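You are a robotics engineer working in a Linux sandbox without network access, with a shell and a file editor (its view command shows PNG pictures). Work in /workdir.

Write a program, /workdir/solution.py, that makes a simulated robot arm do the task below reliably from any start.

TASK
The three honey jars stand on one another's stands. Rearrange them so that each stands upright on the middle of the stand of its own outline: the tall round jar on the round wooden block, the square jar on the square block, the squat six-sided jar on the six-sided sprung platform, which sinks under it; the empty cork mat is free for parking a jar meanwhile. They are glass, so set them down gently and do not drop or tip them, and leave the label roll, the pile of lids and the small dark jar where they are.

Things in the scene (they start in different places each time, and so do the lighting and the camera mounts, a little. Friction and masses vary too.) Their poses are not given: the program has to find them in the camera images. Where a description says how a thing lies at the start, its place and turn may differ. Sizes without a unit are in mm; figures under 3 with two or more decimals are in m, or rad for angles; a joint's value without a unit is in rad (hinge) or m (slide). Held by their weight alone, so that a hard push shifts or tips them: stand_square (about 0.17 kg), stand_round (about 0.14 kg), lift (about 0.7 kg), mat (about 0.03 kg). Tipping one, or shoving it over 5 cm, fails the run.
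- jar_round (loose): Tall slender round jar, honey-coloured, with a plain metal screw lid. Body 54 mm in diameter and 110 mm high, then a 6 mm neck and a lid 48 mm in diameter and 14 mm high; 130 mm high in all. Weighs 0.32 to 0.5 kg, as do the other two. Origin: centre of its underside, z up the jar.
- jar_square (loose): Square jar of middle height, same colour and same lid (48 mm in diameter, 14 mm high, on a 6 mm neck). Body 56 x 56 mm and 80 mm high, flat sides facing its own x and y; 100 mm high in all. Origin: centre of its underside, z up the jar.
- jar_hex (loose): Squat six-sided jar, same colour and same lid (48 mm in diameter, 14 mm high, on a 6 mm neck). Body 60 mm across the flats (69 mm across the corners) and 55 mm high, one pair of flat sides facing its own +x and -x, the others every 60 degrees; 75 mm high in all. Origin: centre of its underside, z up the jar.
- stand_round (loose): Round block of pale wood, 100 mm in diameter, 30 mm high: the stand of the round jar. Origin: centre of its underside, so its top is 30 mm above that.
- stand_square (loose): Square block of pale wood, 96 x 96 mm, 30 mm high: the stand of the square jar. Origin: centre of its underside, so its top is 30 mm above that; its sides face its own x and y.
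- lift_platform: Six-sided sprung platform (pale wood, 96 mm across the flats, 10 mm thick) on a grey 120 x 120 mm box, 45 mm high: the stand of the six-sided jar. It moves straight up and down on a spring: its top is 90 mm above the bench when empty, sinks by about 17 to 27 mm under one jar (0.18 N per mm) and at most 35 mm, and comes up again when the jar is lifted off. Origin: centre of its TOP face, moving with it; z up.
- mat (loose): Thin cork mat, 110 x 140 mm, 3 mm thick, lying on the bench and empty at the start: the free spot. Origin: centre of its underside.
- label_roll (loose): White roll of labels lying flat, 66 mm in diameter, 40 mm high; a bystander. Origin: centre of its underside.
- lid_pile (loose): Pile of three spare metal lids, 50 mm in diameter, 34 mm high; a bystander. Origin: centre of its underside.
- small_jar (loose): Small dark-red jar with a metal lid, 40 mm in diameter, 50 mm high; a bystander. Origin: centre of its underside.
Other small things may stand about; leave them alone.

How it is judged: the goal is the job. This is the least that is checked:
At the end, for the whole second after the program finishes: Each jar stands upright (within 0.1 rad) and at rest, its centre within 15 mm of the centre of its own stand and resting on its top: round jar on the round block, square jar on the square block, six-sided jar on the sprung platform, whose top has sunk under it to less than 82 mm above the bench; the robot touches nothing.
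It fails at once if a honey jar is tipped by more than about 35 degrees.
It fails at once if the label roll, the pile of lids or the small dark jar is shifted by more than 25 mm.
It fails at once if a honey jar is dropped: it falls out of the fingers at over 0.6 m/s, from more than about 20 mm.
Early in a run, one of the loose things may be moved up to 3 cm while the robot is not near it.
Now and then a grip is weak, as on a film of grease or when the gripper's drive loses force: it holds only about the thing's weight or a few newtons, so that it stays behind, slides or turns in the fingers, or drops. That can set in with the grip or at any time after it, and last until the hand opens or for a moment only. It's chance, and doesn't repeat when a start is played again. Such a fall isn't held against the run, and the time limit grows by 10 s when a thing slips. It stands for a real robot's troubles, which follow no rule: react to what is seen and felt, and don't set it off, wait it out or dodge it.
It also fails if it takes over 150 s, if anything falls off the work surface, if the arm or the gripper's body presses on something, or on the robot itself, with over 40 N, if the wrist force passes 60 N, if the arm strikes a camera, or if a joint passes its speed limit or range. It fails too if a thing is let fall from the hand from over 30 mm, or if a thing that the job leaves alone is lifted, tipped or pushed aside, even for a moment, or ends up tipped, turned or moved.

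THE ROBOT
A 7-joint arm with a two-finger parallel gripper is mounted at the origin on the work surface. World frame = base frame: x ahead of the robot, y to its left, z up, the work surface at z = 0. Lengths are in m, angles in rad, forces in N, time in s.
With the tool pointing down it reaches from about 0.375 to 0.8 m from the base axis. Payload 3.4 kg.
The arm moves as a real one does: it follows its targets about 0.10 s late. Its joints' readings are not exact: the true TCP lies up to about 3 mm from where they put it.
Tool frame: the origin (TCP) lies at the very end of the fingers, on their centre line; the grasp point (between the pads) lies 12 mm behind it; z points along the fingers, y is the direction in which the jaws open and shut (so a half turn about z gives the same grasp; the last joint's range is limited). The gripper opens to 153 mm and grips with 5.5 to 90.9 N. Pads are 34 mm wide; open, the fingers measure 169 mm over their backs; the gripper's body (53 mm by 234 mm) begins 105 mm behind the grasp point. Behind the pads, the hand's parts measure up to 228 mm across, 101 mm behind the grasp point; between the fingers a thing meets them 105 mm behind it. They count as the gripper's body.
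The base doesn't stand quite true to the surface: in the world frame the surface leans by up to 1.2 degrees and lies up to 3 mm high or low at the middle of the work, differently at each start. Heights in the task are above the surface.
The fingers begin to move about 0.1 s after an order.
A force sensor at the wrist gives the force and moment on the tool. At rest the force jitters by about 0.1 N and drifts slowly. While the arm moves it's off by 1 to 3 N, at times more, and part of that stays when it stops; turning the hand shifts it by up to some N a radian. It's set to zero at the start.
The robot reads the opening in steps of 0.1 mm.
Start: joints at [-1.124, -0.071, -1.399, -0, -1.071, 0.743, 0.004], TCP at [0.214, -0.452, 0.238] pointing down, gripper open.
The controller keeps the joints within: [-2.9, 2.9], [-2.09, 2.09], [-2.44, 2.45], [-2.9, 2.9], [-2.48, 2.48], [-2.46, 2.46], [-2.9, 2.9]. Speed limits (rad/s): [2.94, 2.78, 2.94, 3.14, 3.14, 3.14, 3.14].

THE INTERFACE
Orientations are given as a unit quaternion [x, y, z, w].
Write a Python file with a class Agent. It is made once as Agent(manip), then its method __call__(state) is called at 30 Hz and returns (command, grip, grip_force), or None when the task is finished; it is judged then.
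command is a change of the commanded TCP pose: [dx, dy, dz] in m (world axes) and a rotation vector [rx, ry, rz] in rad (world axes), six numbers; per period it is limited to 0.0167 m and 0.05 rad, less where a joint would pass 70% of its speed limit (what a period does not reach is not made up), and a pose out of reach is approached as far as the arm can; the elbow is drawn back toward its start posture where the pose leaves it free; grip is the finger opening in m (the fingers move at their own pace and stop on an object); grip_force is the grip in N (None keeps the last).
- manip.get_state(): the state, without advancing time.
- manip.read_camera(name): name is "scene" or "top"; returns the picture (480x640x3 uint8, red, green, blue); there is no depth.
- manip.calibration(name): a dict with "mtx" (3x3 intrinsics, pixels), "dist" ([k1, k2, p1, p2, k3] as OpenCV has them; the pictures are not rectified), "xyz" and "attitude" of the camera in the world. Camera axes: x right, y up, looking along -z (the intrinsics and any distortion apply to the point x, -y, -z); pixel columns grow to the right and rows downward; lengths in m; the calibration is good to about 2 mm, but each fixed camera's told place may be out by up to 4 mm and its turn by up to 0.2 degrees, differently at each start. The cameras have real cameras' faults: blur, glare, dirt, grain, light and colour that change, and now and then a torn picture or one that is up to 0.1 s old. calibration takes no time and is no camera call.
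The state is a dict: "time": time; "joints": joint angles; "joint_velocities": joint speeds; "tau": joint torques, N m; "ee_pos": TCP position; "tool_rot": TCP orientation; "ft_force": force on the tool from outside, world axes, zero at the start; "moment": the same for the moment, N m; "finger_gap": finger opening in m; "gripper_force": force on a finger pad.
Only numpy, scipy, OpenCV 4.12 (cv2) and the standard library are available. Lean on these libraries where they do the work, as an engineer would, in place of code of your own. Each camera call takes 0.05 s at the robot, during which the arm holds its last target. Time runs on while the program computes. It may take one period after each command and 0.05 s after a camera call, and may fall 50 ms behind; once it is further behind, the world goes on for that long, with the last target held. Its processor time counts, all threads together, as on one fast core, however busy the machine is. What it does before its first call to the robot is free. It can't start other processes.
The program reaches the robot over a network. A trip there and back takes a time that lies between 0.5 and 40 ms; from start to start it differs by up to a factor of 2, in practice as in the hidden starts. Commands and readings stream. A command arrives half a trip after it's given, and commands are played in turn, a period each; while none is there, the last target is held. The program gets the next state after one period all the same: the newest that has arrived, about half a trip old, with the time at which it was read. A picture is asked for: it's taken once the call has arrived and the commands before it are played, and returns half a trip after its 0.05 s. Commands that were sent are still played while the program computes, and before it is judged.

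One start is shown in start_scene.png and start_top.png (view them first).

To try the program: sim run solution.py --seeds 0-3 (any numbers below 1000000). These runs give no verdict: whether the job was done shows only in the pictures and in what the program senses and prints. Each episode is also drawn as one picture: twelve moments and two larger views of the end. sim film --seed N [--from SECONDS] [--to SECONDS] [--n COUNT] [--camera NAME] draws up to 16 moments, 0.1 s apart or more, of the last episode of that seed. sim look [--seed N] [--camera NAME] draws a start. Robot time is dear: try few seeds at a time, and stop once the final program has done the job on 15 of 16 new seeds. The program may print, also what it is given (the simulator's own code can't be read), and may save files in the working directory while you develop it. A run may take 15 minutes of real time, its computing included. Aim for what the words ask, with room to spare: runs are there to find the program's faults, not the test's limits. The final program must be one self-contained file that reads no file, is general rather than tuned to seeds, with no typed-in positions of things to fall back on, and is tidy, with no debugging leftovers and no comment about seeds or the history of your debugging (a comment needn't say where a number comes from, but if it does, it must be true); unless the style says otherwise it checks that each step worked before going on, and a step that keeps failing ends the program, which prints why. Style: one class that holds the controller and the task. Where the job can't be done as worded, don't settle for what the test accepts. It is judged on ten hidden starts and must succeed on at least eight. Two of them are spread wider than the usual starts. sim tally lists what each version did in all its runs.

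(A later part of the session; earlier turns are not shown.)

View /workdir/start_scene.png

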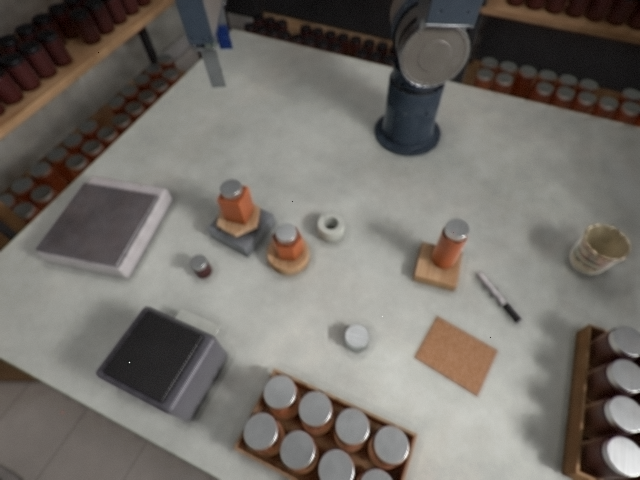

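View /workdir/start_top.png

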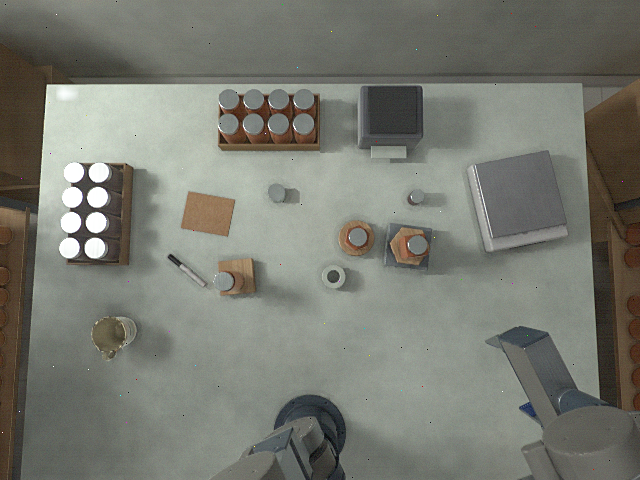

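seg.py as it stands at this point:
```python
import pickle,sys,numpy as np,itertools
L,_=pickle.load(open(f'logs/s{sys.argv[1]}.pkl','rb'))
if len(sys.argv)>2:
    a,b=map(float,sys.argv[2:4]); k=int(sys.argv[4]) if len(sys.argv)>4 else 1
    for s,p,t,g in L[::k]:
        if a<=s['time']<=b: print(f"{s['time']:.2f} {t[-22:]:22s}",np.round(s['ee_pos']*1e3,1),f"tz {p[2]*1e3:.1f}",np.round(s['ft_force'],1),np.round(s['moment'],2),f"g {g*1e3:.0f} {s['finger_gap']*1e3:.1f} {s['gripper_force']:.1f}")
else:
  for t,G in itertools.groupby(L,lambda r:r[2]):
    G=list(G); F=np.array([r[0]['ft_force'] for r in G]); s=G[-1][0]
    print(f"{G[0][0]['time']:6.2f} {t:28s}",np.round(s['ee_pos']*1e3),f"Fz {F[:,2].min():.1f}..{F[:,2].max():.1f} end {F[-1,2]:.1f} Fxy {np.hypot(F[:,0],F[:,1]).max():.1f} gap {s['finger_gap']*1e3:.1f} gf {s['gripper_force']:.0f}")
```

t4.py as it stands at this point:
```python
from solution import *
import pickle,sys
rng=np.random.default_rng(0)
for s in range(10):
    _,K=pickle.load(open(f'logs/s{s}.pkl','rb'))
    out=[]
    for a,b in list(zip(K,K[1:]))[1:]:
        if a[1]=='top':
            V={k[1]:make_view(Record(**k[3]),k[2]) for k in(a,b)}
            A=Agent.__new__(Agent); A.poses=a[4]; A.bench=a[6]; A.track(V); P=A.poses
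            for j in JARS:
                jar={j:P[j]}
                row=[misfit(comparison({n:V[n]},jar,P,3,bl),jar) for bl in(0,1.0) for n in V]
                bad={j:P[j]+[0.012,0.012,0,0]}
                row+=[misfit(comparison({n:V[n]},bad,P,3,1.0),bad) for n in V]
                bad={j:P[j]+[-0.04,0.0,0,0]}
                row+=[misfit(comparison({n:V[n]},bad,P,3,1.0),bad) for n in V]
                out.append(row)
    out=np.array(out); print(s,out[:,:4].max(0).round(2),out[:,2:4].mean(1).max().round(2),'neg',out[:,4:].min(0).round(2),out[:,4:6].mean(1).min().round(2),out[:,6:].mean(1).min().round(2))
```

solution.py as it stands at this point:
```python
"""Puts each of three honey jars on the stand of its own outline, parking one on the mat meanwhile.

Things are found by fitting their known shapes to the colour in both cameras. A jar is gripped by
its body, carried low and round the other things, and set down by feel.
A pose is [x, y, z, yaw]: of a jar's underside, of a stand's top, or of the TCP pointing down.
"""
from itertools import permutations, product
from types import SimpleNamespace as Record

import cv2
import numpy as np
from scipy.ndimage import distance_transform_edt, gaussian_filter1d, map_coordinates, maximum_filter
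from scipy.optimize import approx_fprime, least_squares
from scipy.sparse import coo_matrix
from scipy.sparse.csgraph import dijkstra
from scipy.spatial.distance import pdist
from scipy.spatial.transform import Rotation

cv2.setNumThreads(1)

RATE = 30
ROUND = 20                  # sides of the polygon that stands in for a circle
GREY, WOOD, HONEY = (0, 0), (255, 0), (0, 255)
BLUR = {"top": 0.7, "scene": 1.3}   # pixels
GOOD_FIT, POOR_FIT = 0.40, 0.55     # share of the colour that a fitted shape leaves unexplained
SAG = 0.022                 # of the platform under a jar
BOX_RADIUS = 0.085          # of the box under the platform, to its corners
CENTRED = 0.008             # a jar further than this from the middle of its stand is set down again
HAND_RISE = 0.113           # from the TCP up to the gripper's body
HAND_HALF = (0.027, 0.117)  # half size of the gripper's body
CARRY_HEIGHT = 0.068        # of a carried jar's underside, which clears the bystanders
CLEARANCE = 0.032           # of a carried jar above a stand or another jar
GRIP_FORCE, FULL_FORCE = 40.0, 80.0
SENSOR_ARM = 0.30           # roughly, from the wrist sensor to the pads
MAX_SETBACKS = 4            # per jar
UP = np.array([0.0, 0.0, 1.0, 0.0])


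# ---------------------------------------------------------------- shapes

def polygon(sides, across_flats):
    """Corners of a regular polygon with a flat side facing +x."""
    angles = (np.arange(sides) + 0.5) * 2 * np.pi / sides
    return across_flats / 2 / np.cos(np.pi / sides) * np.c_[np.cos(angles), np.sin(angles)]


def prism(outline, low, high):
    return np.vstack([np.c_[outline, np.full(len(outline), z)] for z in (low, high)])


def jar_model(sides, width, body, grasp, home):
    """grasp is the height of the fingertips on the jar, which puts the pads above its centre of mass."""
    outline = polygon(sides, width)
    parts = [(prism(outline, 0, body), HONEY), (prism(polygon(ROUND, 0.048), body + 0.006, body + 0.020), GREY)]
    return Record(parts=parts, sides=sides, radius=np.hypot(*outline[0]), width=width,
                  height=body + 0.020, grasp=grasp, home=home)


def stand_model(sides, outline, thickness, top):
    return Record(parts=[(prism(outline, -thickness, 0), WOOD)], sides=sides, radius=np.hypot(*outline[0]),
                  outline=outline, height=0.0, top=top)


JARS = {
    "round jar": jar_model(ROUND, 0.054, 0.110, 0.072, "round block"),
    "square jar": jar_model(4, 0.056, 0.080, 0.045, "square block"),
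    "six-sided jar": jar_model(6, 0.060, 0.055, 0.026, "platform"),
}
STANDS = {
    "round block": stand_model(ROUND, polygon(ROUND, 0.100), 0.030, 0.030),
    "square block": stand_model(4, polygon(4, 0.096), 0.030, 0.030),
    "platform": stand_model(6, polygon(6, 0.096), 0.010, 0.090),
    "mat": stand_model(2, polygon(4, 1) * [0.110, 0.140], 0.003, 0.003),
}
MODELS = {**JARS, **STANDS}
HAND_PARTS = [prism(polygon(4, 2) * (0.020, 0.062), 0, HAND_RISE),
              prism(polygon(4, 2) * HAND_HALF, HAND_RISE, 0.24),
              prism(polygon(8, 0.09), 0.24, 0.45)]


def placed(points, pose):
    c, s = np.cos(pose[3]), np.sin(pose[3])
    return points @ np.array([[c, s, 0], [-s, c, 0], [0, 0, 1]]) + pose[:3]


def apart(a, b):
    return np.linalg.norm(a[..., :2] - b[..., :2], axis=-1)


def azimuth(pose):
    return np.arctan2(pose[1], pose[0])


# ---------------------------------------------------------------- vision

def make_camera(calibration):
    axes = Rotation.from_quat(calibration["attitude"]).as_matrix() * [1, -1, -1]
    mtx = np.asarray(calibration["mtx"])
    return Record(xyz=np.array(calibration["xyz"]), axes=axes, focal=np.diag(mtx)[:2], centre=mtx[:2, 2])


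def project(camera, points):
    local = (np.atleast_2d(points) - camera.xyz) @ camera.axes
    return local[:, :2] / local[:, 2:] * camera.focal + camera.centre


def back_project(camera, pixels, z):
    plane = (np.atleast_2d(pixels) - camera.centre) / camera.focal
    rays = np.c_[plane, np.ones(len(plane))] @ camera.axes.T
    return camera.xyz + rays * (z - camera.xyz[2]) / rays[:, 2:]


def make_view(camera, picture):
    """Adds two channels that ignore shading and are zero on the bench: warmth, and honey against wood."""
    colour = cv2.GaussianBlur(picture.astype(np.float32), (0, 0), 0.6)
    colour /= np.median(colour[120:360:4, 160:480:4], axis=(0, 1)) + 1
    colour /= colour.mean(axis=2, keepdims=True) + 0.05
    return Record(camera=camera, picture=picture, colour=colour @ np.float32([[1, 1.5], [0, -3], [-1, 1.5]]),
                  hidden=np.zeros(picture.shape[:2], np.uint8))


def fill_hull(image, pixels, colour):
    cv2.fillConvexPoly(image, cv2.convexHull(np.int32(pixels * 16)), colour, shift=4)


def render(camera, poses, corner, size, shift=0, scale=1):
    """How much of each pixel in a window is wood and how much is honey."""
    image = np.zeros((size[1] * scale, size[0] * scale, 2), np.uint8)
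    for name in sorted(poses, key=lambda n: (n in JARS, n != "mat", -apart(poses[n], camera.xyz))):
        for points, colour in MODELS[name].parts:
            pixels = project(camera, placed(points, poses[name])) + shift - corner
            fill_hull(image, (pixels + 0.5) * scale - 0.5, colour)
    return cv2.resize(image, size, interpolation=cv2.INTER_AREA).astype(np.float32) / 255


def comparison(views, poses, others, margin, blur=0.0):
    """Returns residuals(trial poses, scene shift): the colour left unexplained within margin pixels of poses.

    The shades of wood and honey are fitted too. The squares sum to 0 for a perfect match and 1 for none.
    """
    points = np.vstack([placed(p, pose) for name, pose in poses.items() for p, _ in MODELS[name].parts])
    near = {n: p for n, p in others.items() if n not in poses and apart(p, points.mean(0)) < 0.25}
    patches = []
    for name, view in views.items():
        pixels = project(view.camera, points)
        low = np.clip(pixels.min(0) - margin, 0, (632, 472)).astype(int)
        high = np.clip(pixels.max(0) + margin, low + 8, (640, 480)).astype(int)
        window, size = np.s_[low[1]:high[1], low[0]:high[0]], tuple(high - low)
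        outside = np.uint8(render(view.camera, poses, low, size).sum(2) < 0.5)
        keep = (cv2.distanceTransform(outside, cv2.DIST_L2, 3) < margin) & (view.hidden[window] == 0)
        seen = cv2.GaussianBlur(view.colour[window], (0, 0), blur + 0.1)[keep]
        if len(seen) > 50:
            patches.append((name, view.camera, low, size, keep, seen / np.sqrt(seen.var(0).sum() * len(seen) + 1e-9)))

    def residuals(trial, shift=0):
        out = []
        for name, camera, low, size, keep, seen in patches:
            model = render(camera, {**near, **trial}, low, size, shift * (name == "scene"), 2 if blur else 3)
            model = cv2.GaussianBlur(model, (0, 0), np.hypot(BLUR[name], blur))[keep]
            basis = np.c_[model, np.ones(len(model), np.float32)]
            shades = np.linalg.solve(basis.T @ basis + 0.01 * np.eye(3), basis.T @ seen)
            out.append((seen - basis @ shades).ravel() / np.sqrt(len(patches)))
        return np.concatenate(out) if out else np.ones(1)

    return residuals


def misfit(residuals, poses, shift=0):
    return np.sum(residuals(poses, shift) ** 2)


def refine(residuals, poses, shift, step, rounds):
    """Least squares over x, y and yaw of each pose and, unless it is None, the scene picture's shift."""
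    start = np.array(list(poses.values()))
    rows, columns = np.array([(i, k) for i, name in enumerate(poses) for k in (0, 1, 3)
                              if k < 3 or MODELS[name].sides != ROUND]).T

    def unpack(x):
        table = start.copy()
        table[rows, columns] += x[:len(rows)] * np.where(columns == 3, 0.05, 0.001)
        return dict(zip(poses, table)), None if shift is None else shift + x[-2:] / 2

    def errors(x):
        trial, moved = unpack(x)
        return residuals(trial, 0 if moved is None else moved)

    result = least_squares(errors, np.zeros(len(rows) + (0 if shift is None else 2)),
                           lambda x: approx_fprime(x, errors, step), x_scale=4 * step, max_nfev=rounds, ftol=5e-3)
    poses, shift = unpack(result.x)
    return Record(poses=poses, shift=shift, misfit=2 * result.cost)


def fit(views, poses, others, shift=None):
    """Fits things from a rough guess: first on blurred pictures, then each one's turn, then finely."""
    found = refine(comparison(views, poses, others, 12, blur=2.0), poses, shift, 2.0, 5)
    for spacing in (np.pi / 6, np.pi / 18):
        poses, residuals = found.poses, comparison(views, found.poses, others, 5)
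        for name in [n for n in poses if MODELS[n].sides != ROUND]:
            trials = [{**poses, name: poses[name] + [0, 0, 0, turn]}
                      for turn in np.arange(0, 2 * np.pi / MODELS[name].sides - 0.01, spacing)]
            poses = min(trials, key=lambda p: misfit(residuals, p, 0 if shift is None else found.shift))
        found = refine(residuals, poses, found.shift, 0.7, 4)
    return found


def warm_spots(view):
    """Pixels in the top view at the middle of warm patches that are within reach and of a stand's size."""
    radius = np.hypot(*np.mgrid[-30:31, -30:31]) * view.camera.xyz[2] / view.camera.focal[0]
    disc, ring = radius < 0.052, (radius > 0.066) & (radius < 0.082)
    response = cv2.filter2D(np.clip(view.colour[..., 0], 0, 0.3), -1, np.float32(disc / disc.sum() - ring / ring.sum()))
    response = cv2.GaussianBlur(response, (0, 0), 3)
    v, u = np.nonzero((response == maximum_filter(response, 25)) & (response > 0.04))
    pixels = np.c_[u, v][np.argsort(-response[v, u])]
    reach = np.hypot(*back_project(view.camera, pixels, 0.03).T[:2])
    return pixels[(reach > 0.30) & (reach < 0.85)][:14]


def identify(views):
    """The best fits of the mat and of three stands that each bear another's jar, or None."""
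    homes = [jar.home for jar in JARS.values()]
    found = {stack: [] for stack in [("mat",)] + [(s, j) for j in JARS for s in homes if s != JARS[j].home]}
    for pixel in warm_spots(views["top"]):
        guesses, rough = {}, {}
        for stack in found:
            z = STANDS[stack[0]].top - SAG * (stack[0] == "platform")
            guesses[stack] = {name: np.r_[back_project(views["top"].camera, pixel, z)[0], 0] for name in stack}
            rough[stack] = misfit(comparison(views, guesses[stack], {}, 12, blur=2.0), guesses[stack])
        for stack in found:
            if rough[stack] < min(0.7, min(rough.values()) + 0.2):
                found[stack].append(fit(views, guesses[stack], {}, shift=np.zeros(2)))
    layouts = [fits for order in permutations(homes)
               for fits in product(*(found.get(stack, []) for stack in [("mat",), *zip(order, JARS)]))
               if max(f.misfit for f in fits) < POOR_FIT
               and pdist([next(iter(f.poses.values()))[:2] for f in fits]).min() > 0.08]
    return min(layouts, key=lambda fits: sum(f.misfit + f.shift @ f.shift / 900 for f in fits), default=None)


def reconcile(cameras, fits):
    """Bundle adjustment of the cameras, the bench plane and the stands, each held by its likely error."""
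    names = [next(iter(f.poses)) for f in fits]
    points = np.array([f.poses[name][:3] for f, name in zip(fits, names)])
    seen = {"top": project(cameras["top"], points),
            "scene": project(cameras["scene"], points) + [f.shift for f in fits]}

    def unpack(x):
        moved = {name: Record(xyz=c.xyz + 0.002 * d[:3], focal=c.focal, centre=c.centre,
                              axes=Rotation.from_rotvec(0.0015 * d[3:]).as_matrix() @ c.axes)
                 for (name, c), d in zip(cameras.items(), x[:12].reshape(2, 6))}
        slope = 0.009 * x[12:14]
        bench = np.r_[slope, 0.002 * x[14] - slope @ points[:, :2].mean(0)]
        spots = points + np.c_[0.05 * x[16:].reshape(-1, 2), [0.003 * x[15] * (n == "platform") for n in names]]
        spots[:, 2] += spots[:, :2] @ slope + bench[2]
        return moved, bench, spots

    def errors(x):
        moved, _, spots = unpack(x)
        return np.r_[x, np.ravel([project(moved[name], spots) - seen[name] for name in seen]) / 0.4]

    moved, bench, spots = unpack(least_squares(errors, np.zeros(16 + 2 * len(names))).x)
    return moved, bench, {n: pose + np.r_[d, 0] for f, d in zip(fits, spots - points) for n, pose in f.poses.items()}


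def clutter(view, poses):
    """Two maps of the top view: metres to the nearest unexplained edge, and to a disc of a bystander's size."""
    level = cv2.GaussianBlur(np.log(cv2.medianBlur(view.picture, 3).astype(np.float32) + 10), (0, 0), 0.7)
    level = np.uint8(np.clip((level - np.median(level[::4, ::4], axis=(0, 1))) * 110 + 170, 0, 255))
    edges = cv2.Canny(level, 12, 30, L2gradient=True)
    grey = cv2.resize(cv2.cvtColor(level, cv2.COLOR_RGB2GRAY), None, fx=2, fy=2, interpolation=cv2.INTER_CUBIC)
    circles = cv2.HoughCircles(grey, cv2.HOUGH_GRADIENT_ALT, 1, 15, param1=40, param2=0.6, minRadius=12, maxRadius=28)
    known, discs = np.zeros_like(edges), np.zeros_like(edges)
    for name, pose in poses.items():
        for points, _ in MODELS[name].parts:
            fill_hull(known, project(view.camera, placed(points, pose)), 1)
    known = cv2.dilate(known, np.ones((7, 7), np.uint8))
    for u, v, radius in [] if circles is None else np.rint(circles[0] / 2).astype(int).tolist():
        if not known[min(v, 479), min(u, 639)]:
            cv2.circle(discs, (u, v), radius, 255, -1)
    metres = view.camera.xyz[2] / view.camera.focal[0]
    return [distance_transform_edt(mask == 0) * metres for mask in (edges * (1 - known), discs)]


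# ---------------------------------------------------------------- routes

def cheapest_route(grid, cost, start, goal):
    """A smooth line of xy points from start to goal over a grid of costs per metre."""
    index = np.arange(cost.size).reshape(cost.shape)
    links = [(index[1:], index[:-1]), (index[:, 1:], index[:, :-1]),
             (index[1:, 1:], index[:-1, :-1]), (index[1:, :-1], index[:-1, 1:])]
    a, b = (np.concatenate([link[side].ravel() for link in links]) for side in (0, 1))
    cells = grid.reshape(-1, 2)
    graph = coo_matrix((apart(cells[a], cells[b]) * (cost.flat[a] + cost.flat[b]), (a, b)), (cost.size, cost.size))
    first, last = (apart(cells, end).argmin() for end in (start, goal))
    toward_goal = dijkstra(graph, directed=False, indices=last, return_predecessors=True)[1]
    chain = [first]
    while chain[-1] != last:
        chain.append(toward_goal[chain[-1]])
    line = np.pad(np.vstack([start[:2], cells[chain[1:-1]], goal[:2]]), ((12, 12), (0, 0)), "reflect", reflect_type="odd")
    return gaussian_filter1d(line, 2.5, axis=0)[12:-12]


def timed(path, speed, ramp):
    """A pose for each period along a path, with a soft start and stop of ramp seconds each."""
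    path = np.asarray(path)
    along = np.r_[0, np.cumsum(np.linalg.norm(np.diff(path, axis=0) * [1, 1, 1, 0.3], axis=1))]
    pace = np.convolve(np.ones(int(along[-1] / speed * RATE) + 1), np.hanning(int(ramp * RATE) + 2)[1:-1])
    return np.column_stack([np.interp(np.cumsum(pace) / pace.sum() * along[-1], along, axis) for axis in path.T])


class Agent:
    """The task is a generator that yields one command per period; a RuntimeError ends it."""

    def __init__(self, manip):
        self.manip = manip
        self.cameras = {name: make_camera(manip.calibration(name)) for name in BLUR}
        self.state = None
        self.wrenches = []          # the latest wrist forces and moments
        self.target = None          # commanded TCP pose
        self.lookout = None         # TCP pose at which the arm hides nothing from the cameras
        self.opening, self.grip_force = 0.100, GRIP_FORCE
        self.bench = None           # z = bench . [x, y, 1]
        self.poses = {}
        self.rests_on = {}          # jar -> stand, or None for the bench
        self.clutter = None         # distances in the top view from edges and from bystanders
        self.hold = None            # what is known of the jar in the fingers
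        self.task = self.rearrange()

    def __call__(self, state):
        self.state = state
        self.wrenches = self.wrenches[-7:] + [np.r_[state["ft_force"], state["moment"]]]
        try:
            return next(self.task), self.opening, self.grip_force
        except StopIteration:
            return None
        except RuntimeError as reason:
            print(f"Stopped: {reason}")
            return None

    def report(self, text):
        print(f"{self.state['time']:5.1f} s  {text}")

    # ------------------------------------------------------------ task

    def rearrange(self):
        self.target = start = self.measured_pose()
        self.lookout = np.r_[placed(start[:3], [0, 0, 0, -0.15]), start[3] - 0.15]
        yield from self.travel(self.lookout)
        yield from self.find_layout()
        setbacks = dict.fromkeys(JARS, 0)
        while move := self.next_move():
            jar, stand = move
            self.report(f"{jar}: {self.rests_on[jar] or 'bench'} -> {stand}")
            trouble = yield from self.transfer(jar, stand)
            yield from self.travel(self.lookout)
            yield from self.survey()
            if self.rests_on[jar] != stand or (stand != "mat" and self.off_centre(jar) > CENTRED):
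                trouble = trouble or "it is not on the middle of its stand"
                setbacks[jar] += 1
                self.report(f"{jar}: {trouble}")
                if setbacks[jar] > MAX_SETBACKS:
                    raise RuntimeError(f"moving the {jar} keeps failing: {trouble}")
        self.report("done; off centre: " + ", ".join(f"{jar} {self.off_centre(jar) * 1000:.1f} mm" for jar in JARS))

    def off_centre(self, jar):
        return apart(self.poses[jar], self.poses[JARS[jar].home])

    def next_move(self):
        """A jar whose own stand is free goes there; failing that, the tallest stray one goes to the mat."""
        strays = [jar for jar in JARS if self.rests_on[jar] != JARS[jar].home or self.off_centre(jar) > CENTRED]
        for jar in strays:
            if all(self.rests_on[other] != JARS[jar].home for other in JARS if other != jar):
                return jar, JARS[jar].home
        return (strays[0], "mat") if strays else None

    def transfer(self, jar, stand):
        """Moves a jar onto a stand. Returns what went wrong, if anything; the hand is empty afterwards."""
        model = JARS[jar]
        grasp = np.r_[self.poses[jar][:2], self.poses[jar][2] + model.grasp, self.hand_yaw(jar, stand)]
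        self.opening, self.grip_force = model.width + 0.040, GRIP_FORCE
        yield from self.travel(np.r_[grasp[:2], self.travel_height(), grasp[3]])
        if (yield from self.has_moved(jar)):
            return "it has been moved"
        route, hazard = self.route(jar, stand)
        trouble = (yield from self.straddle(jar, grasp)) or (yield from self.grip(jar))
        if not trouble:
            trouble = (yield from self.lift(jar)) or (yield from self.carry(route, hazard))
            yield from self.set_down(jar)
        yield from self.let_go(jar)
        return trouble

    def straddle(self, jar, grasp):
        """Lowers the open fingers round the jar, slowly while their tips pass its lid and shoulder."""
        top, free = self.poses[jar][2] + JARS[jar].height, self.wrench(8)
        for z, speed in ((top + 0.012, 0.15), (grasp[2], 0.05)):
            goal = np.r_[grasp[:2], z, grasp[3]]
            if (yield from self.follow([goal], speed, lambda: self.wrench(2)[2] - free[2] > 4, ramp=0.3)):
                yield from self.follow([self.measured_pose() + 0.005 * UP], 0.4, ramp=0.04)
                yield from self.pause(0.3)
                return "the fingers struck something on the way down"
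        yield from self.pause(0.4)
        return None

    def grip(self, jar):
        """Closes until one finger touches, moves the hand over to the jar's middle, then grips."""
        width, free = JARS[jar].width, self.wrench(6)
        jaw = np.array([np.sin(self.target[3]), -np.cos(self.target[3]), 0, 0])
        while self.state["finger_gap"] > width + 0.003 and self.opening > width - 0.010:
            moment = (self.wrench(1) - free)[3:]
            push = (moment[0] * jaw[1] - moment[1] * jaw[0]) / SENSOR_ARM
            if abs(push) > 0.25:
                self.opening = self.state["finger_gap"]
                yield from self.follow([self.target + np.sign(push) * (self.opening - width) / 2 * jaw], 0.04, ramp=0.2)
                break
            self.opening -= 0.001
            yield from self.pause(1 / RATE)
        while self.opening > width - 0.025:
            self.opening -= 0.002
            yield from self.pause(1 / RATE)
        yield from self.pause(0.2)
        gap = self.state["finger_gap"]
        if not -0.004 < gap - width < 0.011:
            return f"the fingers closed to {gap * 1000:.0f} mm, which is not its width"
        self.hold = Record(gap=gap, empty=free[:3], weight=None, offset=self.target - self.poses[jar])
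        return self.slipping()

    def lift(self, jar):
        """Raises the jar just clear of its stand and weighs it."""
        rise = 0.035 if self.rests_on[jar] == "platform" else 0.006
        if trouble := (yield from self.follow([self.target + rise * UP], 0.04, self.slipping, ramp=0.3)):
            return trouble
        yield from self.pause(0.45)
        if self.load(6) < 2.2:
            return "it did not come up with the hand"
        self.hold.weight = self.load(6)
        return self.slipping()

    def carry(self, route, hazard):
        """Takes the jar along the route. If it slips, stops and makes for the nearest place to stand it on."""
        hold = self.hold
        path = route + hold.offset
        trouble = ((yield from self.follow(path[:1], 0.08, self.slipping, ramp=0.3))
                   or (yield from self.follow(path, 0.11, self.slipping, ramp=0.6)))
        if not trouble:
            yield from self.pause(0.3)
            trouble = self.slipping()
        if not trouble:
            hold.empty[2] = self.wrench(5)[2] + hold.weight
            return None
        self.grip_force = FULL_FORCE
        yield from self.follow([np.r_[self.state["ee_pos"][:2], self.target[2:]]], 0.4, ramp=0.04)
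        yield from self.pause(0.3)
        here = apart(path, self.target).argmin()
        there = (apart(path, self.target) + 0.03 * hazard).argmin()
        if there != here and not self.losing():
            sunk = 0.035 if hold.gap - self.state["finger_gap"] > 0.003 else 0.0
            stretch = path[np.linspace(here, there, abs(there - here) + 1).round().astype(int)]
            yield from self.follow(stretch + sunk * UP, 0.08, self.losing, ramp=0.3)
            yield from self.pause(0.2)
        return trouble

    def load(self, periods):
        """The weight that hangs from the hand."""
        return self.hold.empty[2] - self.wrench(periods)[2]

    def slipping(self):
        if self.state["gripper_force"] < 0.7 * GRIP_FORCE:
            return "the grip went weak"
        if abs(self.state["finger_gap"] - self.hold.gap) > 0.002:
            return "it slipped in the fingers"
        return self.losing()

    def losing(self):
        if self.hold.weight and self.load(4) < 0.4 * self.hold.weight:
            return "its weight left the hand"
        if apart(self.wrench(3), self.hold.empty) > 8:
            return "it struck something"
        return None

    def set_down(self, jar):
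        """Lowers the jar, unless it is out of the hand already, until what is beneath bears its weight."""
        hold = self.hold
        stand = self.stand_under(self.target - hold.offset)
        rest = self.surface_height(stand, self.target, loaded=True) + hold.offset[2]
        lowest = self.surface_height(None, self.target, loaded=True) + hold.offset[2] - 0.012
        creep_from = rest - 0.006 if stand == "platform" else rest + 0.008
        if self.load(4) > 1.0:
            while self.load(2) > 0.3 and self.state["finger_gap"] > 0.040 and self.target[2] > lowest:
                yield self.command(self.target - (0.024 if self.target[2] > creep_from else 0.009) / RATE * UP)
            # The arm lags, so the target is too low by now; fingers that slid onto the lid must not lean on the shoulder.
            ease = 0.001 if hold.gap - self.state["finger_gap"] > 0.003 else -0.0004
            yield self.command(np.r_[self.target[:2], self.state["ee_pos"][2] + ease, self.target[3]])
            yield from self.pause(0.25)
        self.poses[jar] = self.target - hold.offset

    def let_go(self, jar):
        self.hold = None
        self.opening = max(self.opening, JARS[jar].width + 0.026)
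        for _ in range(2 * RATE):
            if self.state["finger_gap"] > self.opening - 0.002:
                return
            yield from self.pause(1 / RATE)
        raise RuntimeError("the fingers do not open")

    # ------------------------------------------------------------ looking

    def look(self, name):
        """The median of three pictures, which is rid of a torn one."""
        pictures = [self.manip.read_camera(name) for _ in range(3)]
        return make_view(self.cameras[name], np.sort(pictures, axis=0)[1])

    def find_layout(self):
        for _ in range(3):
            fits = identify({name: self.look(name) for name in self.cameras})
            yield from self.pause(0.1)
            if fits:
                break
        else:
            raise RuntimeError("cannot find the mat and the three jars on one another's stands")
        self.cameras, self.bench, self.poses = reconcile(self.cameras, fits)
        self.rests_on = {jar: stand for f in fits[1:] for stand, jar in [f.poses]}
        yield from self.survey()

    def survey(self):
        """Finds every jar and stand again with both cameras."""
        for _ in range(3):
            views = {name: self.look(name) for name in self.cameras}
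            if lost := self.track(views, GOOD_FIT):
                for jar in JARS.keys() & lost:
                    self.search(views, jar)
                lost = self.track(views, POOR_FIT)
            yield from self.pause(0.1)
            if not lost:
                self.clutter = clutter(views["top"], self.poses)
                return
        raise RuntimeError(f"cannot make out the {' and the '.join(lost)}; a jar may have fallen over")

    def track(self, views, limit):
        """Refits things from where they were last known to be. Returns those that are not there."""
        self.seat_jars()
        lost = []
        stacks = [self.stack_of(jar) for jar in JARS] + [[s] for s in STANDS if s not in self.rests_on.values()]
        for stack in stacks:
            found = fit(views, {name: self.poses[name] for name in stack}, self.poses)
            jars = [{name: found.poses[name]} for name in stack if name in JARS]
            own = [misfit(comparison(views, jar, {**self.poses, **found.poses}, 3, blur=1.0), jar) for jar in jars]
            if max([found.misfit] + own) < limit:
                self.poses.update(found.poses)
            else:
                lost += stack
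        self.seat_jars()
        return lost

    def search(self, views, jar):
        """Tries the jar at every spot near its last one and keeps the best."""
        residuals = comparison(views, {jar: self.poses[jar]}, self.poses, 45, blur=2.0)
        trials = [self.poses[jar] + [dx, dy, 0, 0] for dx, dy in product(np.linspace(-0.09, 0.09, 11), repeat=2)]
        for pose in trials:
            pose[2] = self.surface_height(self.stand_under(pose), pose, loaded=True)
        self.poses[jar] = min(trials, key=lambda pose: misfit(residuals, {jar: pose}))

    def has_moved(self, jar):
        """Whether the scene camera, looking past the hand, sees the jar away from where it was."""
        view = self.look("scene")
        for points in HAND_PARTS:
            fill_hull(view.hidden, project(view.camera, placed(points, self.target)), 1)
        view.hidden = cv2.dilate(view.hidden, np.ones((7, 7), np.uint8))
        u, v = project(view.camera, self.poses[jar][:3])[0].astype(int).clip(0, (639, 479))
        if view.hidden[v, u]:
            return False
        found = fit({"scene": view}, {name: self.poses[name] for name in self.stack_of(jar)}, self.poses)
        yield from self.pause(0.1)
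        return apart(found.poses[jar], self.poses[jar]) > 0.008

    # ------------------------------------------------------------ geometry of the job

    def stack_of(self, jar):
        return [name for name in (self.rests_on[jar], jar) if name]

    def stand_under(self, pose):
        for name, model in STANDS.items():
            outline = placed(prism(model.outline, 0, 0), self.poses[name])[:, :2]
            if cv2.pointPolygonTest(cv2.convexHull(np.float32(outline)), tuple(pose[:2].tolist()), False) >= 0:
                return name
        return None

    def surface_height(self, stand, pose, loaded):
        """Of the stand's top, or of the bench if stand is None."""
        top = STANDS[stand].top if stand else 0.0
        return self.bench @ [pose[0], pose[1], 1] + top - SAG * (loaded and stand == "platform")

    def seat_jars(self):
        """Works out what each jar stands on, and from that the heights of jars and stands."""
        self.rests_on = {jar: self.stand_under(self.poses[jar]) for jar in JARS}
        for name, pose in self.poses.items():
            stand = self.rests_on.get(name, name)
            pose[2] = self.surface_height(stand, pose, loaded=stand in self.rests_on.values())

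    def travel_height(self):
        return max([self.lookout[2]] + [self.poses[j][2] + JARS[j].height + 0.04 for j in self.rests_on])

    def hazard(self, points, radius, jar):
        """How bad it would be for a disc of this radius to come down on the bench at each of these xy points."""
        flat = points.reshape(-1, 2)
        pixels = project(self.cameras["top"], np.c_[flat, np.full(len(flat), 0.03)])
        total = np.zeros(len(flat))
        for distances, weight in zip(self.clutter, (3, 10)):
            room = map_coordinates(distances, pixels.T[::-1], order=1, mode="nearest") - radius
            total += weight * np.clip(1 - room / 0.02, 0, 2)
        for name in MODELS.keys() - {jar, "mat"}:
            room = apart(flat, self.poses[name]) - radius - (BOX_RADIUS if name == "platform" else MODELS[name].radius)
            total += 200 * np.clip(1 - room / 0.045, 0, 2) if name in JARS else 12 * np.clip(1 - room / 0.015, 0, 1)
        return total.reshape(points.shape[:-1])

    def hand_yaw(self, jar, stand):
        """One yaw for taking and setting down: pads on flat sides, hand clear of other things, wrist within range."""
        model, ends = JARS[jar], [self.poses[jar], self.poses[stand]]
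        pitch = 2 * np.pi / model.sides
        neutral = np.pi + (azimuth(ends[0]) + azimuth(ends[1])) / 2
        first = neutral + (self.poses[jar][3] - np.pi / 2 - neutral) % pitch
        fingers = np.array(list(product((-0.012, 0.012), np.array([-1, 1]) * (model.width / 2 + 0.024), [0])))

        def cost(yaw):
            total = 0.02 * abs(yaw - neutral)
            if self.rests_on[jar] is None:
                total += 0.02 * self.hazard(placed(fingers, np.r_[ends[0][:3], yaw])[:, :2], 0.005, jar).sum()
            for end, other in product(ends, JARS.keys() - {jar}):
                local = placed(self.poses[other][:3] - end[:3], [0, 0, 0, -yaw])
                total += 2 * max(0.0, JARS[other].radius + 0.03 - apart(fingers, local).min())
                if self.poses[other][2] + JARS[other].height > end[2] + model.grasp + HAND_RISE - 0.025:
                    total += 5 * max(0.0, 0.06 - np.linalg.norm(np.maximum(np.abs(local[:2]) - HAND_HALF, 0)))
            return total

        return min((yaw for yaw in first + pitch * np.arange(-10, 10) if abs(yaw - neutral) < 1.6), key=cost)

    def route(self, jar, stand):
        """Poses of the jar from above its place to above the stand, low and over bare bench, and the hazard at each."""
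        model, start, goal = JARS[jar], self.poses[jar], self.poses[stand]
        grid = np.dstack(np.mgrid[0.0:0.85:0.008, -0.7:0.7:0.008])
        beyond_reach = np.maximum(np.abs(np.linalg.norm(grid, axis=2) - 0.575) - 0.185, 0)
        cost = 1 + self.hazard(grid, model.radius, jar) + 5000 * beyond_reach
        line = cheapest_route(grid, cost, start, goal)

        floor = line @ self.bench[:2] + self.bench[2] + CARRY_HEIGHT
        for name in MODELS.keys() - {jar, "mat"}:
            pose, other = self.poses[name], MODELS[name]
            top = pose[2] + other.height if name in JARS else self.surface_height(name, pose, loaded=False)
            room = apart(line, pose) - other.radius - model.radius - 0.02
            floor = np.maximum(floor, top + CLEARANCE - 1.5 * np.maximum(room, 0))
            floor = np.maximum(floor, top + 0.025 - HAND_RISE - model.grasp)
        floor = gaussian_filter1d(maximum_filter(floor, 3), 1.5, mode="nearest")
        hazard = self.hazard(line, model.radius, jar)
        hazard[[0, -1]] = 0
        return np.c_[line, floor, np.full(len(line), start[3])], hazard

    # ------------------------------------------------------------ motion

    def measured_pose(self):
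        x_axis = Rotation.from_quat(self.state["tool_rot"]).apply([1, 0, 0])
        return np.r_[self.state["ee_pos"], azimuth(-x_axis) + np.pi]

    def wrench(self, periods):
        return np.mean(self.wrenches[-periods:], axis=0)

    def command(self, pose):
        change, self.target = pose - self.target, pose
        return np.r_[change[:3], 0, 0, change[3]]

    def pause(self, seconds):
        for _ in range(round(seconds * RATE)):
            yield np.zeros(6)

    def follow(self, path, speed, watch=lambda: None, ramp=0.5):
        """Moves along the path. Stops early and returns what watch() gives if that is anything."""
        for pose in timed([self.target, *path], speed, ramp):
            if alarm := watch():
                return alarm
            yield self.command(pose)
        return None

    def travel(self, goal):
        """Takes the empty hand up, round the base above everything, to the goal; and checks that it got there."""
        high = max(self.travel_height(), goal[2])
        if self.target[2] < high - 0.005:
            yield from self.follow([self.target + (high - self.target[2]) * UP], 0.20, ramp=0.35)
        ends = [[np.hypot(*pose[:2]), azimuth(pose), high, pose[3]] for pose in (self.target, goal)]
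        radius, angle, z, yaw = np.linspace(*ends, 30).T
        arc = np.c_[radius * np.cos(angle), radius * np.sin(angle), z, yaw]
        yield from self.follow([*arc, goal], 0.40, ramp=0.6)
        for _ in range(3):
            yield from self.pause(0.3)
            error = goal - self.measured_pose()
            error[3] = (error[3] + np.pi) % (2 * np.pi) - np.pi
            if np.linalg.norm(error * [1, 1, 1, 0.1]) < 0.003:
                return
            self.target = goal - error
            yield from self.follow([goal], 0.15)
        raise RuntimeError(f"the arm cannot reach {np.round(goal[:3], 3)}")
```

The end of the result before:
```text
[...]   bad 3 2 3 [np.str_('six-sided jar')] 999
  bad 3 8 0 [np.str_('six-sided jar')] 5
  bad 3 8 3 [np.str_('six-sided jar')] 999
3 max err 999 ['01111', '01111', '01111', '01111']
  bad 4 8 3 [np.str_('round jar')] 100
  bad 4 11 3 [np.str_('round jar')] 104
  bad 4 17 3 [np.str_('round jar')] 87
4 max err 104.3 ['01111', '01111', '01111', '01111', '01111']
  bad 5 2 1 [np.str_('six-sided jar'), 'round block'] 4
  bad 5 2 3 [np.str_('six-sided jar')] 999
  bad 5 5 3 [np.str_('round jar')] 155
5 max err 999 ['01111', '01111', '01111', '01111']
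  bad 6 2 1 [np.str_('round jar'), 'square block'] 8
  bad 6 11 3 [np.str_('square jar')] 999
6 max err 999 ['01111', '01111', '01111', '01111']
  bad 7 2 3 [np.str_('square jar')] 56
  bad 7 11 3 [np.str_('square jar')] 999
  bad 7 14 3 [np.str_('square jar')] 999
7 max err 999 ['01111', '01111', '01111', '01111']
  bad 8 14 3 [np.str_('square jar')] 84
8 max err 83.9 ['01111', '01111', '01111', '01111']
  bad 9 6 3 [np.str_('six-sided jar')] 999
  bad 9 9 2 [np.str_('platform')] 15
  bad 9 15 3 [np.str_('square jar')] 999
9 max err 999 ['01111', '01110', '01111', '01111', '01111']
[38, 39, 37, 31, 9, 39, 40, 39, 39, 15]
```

```bash
cd /workdir; cat > t6.py <<'E'
from solution import *
import pickle,sys,time
rng=np.random.default_rng(1)
def drain(g):
    try:
        while True: next(g)
    except StopIteration as e: return e.value
class B(Agent):
    def track(s,*a):
        r=super().track(*a); s.tr.append((r,{n:round(apart(s.poses[n],P[n])*1e3) for n in P if apart(s.poses[n],P[n])>.003})); return r
    def search(s,v,j):
        super().search(v,j); s.tr.append(('search',j,round(apart(s.poses[j],P[j])*1e3)))
nb=n=0;tm=0
for s in map(int,sys.argv[1:]):
    L,K=pickle.load(open(f'logs/s{s}.pkl','rb'))
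    for i in range(2,len(K)):
        k=K[i]; A=B.__new__(B); A.bench=k[6]; A.poses={n:p.copy() for n,p in k[4].items()}; A.tr=[]; P={}
        def off(r): a=rng.uniform(0,6.3); return np.r_[r*np.cos(a),r*np.sin(a),0,rng.uniform(-.3,.3)]
        if k[1]=='top':
            V={q[1]:make_view(Record(**q[3]),q[2]) for q in K[i:i+2]}; A.cameras={n:v.camera for n,v in V.items()}; A.look=lambda n:V[n]
            drain(A.survey()); P={n:p.copy() for n,p in A.poses.items()}; on=dict(A.rests_on)
            for mode in range(4):
                A.poses={n:p.copy() for n,p in P.items()}; j=str(rng.choice(list(JARS))); st=str(rng.choice(list(STANDS))); A.tr=[]
                names=[[j],[j,on[j]],[st],[j]][mode]; d=off(0.03 if mode<3 else 0.07)
                for m in names: A.poses[m]+=d
                t=time.process_time()
                try: drain(A.survey()); e=max(apart(A.poses[n],P[n]) for n in P)*1e3; tm=max(tm,time.process_time()-t)
                except RuntimeError: e=999
                n+=1
                if e>3: nb+=1; print('  bad',s,i,mode,names,on[j],round(e),A.tr[:5])
print(nb,n,tm)
E
export OMP_NUM_THREADS=1; for a in "0 1 2" "3 4" "5 6 7" "8 9"; do python3 t6.py $a > "t6_${a// /}.txt" & done; wait; cat t6_*.txt; python3 seg.py 3 | grep carry
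```

```text
  bad 0 5 3 ['round jar'] mat 89 [(['mat'], {'round jar': 89}), ([], {'round jar': 89})]
  bad 0 8 3 ['square jar'] square block 87 [(['square block'], {'square jar': 87}), ([], {'square jar': 87})]
  bad 0 11 3 ['square jar'] square block 92 [(['square block'], {'square jar': 100}), ([], {'square jar': 92})]
  bad 1 8 3 ['square jar'] square block 104 [(['square block'], {'square jar': 96}), ([], {'square jar': 104})]
  bad 1 14 3 ['round jar'] round block 999 [(['round block'], {'round jar': 86}), (['round block'], {'round jar': 84}), (['round block'], {'round jar': 84}), (['round block'], {'round jar': 83}), (['round block'], {'round jar': 82})]
  bad 2 5 3 ['round jar'] mat 114 [([], {'round jar': 114})]
  bad 2 11 3 ['square jar'] square block 999 [(['square block'], {'square jar': 88}), (['square block'], {'square jar': 91}), (['square block'], {'square jar': 100}), (['square block'], {'square jar': 99}), (['square block'], {'square jar': 99})]
7 60 1.586956188000002
  bad 3 2 3 ['round jar'] square block 999 [(['square block'], {'round jar': 86}), (['square block'], {'round jar': 85}), (['square block'], {'round jar': 85}), (['square block'], {'round jar': 85}), (['square block'], {'round jar': 85})]
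  bad 3 8 3 ['square jar'] square block 90 [(['square block'], {'square jar': 89}), ([], {'square jar': 90})]
  bad 4 8 3 ['square jar'] square block 999 [(['square block'], {'square jar': 115}), (['square block'], {'square jar': 129}), (['square jar', 'square block'], {'square jar': 129}), ('search', 'square jar', 140), (['square jar', 'square block'], {'square jar': 140})]
  bad 4 17 3 ['round jar'] round block 83 [(['round block'], {'round jar': 82}), ([], {'round jar': 83})]
4 44 1.4018057970000015
  bad 5 2 3 ['round jar'] square block 999 [(['square block'], {'round jar': 98}), (['square block'], {'round jar': 98}), (['square block'], {'round jar': 98}), (['square block'], {'round jar': 98}), (['square block'], {'round jar': 98})]
  bad 5 5 3 ['round jar'] mat 93 [(['mat'], {'round jar': 94}), ([], {'round jar': 93})]
  bad 5 11 3 ['square jar'] square block 999 [(['square block'], {'square jar': 72}), (['square block'], {'square jar': 72}), (['square block'], {'square jar': 72}), (['square block'], {'square jar': 72}), (['square block'], {'square jar': 72})]
  bad 6 11 3 ['round jar'] mat 83 [(['mat'], {'round jar': 83}), ([], {'round jar': 83})]
  bad 6 14 1 ['round jar', 'round block'] round block 50 [([], {'round jar': 50, 'round block': 4})]
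  bad 7 8 3 ['square jar'] square block 999 [(['square block'], {'square jar': 99}), (['square block'], {'square jar': 102}), (['square block'], {'square jar': 101}), (['square block'], {'square jar': 104}), (['square block'], {'square jar': 105})]
  bad 7 11 3 ['square jar'] square block 999 [(['square block'], {'square jar': 97}), (['square block'], {'square jar': 97}), (['square block'], {'square jar': 99}), (['square block'], {'square jar': 97}), (['square block'], {'square jar': 95})]
7 60 1.479936910000001
  bad 8 2 3 ['round jar'] square block 999 [(['square block'], {'round jar': 83}), (['square block'], {'round jar': 84}), (['square block'], {'round jar': 84}), (['square block'], {'round jar': 85}), (['square block'], {'round jar': 86})]
  bad 8 5 3 ['round jar'] mat 999 [(['mat'], {'round jar': 93}), (['mat'], {'round jar': 92}), (['mat'], {'round jar': 92}), (['mat'], {'round jar': 92}), (['mat'], {'round jar': 92})]
  bad 8 8 3 ['square jar'] square block 99 [(['square block'], {'square jar': 102}), ([], {'square jar': 99})]
  bad 9 2 0 ['square jar'] platform 999 [(['platform', 'square jar'], {'square jar': 30}), ('search', 'square jar', 151), (['square jar', 'platform'], {'square jar': 151}), (['square jar', 'platform'], {'square jar': 151}), ('search', 'square jar', 165)]
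  bad 9 9 3 ['round jar'] mat 86 [(['mat'], {'round jar': 87}), ([], {'round jar': 86})]
  bad 9 12 3 ['round jar'] mat 98 [([], {'round jar': 98})]
  bad 9 15 3 ['round jar'] mat 95 [(['mat'], {'round jar': 81}), ([], {'round jar': 95})]
7 52 1.494045118
 12.18 transfer/carry/follow        [510. -57. 139.] Fz -5.7..-0.1 end -4.1 Fxy 1.2 gap 53.5 gf 40
 13.38 transfer/carry/pause         [510. -57. 140.] Fz -5.1..-4.5 end -4.8 Fxy 0.3 gap 53.5 gf 40
 13.78 transfer/carry/follow        [ 363. -222.  136.] Fz -5.4..-4.0 end -4.9 Fxy 1.3 gap 53.5 gf 40
 15.95 transfer/carry/pause         [ 363. -222.  136.] Fz -4.9..-4.6 end -4.6 Fxy 0.4 gap 53.5 gf 40
 30.89 transfer/carry/follow        [445. 107. 168.] Fz -4.8..0.0 end -4.0 Fxy 1.0 gap 57.9 gf 38
 32.36 transfer/carry/pause         [444. 107. 168.] Fz -4.3..-4.0 end -4.1 Fxy 0.4 gap 57.9 gf 38
 32.76 transfer/carry/follow        [514. -56. 115.] Fz -5.1..-2.6 end -4.1 Fxy 1.4 gap 57.9 gf 38
 34.83 transfer/carry/pause         [514. -56. 115.] Fz -4.1..-3.8 end -3.9 Fxy 0.4 gap 57.9 gf 38
 50.91 transfer/carry/follow        [683. 196.  99.] Fz -5.5..0.2 end -4.3 Fxy 0.8 gap 59.9 gf 40
 52.14 transfer/carry/pause         [683. 196. 100.] Fz -4.8..-4.2 end -4.6 Fxy 0.3 gap 59.9 gf 40
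 52.54 transfer/carry/follow        [448. 100. 149.] Fz -5.8..-3.1 end -4.4 Fxy 2.3 gap 59.9 gf 40
 56.21 transfer/carry/pause         [447. 100. 149.] Fz -4.8..-4.5 end -4.8 Fxy 0.2 gap 59.9 gf 40
 71.59 transfer/carry/follow        [ 364. -225.  135.] Fz -5.8..4.4 end -4.6 Fxy 3.7 gap 53.5 gf 40
 73.27 transfer/carry/pause         [ 363. -225.  135.] Fz -5.0..-4.4 end -4.6 Fxy 0.3 gap 53.5 gf 40
 73.67 transfer/carry/follow        [681. 202. 146.] Fz -6.0..-3.6 end -4.6 Fxy 2.5 gap 53.5 gf 40
 79.67 transfer/carry/pause         [681. 202. 145.] Fz -4.9..-4.4 end -4.7 Fxy 0.3 gap 53.5 gf 40
```

```bash
cd /workdir; python3 - <<'E'
s=open('solution.py').read()
def rep(a,b):
    global s
    assert s.count(a)==1,(s.count(a),a)
    s=s.replace(a,b)
def block(start,end,new):
    global s
    i=s.index(start); j=s.index(end,i)
    s=s[:i]+new+s[j:]
rep('0.7 * GRIP_FORCE','0.6 * GRIP_FORCE')
rep('''def refine(''','''def doubt(views, jar, pose, others, blur=1.0):
    """The misfit round a jar as a share of the misfit without it: near 1 where there is no such jar."""
    residuals = comparison(views, {jar: pose}, others, 3 * blur, blur)
    return misfit(residuals, {jar: pose}) / misfit(residuals, {})


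def refine(''')
rep("points.mean(0)) < 0.25}","points.mean(0)) < 0.25}")
rep("pixels.min(0) - margin","pixels.min(0) - margin")
block('            if lost := self.track(','            yield from self.pause(0.1)','''            for jar in JARS.keys() & self.track(views, GOOD_FIT):
                self.search(views, jar)
            lost = self.track(views, POOR_FIT)
''')
block('            jars = [{name','                self.poses.update','''            doubts = [doubt(views, jar, found.poses[jar], {**self.poses, **found.poses}) for jar in JARS.keys() & stack]
            if max([found.misfit] + doubts) < limit:
''')
block('    def search(','    def has_moved','''    def search(self, views, jar):
        """Tries the jar at spots all round its last one, fits it at the likeliest and keeps the best."""
        def seated(pose):
            return np.r_[pose[:2], self.surface_height(self.stand_under(pose), pose, loaded=True), pose[3]]

        steps = np.linspace(-0.09, 0.09, 13)
        trials = [seated(self.poses[jar] + [dx, dy, 0, 0]) for dx, dy in product(steps, steps)]
        trials.sort(key=lambda pose: doubt(views, jar, pose, self.poses, blur=2.0))
        fitted = [seated(fit(views, {jar: pose}, self.poses).poses[jar]) for pose in trials[:4]]
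        self.poses[jar] = min(fitted, key=lambda pose: doubt(views, jar, pose, self.poses))

''')
open('solution.py','w').write(s)
E
export OMP_NUM_THREADS=1; for a in "0 1 2" "3 4" "5 6 7" "8 9"; do python3 t6.py $a > "t6_${a// /}.txt" 2>&1 & done; wait; cat t6_*.txt
cat > t4.py <<'E'
from solution import *
import pickle,sys
for s in map(int,sys.argv[1:]):
    _,K=pickle.load(open(f'logs/s{s}.pkl','rb'))
    out=[]
    for a,b in list(zip(K,K[1:]))[1:]:
        if a[1]=='top':
            V={k[1]:make_view(Record(**k[3]),k[2]) for k in(a,b)}
            A=Agent.__new__(Agent); A.poses=a[4]; A.bench=a[6]; A.track(V,1); P=A.poses
            out.append([[doubt(V,j,P[j]+[d,d,0,0],P) for j in JARS] for d in (0,0.01)])
    out=np.array(out); print(s,out[:,0].max(0).round(2),out[:,1].min(0).round(2))
E
python3 t4.py 0 1 2 3 4 5 6 7 8 9
```

```text
Traceback (most recent call last):
  File "/workdir/t6.py", line 21, in <module>
    drain(A.survey()); P={n:p.copy() for n,p in A.poses.items()}; on=dict(A.rests_on)
    ~~~~~^^^^^^^^^^^^
  File "/workdir/t6.py", line 6, in drain
    while True: next(g)
                ~~~~^^^
  File "/workdir/solution.py", line 533, in survey
    self.search(views, jar)
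    ~~~~~~~~~~~^^^^^^^^^^^^
  File "/workdir/t6.py", line 12, in search
    super().search(v,j); s.tr.append(('search',j,round(apart(s.poses[j],P[j])*1e3)))
                                                                        ~^^^
KeyError: 'six-sided jar'
  bad 3 14 1 ['six-sided jar', 'platform'] platform 999 [(['platform', 'six-sided jar'], {'platform': 30, 'six-sided jar': 30}), ('search', 'six-sided jar', 83), (['six-sided jar', 'platform'], {'platform': 30, 'six-sided jar': 83}), (['six-sided jar', 'platform'], {'platform': 30, 'six-sided jar': 83}), ('search', 'six-sided jar', 87)]
1 44 1.9802878550000003
0 60 2.047444030000001
Traceback (most recent call last):
  File "/workdir/t6.py", line 21, in <module>
    drain(A.survey()); P={n:p.copy() for n,p in A.poses.items()}; on=dict(A.rests_on)
    ~~~~~^^^^^^^^^^^^
  File "/workdir/t6.py", line 6, in drain
    while True: next(g)
                ~~~~^^^
  File "/workdir/solution.py", line 533, in survey
    self.search(views, jar)
    ~~~~~~~~~~~^^^^^^^^^^^^
  File "/workdir/t6.py", line 12, in search
    super().search(v,j); s.tr.append(('search',j,round(apart(s.poses[j],P[j])*1e3)))
                                                                        ~^^^
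KeyError: 'six-sided jar'
0 [0.42 0.23 0.44] [0.7  0.86 0.82]
1 [0.16 0.27 0.17] [0.62 0.84 0.84]
2 [0.4  0.34 0.32] [0.7  0.79 0.83]
3 [0.25 0.3  0.26] [0.66 0.84 0.73]
4 [0.25 0.26 0.23] [0.6  0.79 0.76]
5 [0.31 0.35 0.18] [0.61 0.89 0.74]
6 [0.34 0.31 0.22] [0.75 0.93 0.79]
7 [0.2  0.26 0.29] [0.61 0.83 0.81]
8 [0.2  0.26 0.22] [0.61 0.82 0.77]
9 [0.43 0.28 0.48] [0.64 0.79 0.72]
```

```bash
cd /workdir; python3 - <<'E'
s=open('solution.py').read()
def rep(a,b):
    global s
    assert s.count(a)==1,(s.count(a),a)
    s=s.replace(a,b)
def block(start,end,new):
    global s
    i=s.index(start); j=s.index(end,i)
    s=s[:i]+new+s[j:]
block('GOOD_FIT, POOR_FIT','SAG =','''MAX_MISFIT = 0.45           # share of the colour that a fitted shape may leave unexplained
MAX_DOUBT = 0.62            # of a jar that is really there, see doubt()
''')
rep("for f in fits) < POOR_FIT","for f in fits) < MAX_MISFIT")
rep("self.track(views, GOOD_FIT)","self.track(views)")
rep("self.track(views, POOR_FIT)","self.track(views)")
rep("def track(self, views, limit):","def track(self, views):")
block('            found = fit(views, {name: self.poses[name] for name in stack}','        self.seat_jars()\n        return lost','''            for dx, dy in ((0, 0), (0.02, 0), (-0.02, 0), (0, 0.02), (0, -0.02)):
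                found = fit(views, {name: self.poses[name] + [dx, dy, 0, 0] for name in stack}, self.poses)
                poses = {**self.poses, **found.poses}
                if found.misfit < MAX_MISFIT and all(doubt(views, jar, poses[jar], poses) < MAX_DOUBT
                                                     for jar in JARS.keys() & stack):
                    self.poses = poses
                    break
            else:
                lost += stack
''')
open('solution.py','w').write(s)
w=open('wrap.py').read().replace(',lim)',')'); open('wrap.py','w').write(w)
E
wc -l solution.py; export OMP_NUM_THREADS=1; for a in "0 1 2" "3 4" "5 6 7" "8 9"; do python3 t6.py $a > "t6_${a// /}.txt" 2>&1 & done; wait; cat t6_*.txt
```

```text
707 solution.py
  bad 0 8 3 ['square jar'] square block 999 [(['square block'], {'square jar': 88}), (['square block'], {'square jar': 87}), (['square block'], {'square jar': 87}), (['square block'], {'square jar': 88}), (['square block'], {'square jar': 88})]
  bad 0 11 3 ['square jar'] square block 999 [(['square block'], {'square jar': 88}), (['square block'], {'square jar': 89}), (['square block'], {'square jar': 89}), (['square block'], {'square jar': 89}), (['square block'], {'square jar': 89})]
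  bad 0 14 1 ['six-sided jar', 'platform'] platform 999 [([], {'platform': 83, 'six-sided jar': 9}), (['six-sided jar', 'platform'], {'platform': 83, 'six-sided jar': 9}), (['six-sided jar', 'platform'], {'platform': 83, 'six-sided jar': 9}), ('search', 'six-sided jar', 56), (['six-sided jar', 'platform'], {'platform': 83, 'six-sided jar': 56})]
3 60 2.770702403999998
  bad 3 8 3 ['square jar'] square block 999 [(['square block'], {'square jar': 91}), (['square block'], {'square jar': 91}), (['square block'], {'square jar': 91}), (['square block'], {'square jar': 91}), (['square block'], {'square jar': 91})]
  bad 3 11 3 ['square jar'] square block 999 [(['square block'], {'square jar': 90}), (['square block'], {'square jar': 90}), (['square block'], {'square jar': 91}), (['square block'], {'square jar': 91}), (['square block'], {'square jar': 91})]
2 44 2.5326881999999955
  bad 5 14 1 ['six-sided jar', 'platform'] platform 999 [([], {'platform': 67, 'six-sided jar': 4}), (['six-sided jar', 'platform'], {'platform': 67, 'six-sided jar': 4}), (['six-sided jar', 'platform'], {'platform': 67, 'six-sided jar': 4}), ('search', 'six-sided jar', 42), (['six-sided jar', 'platform'], {'platform': 67, 'six-sided jar': 42})]
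1 60 3.1298862950000057
0 52 2.5034444779999987
```

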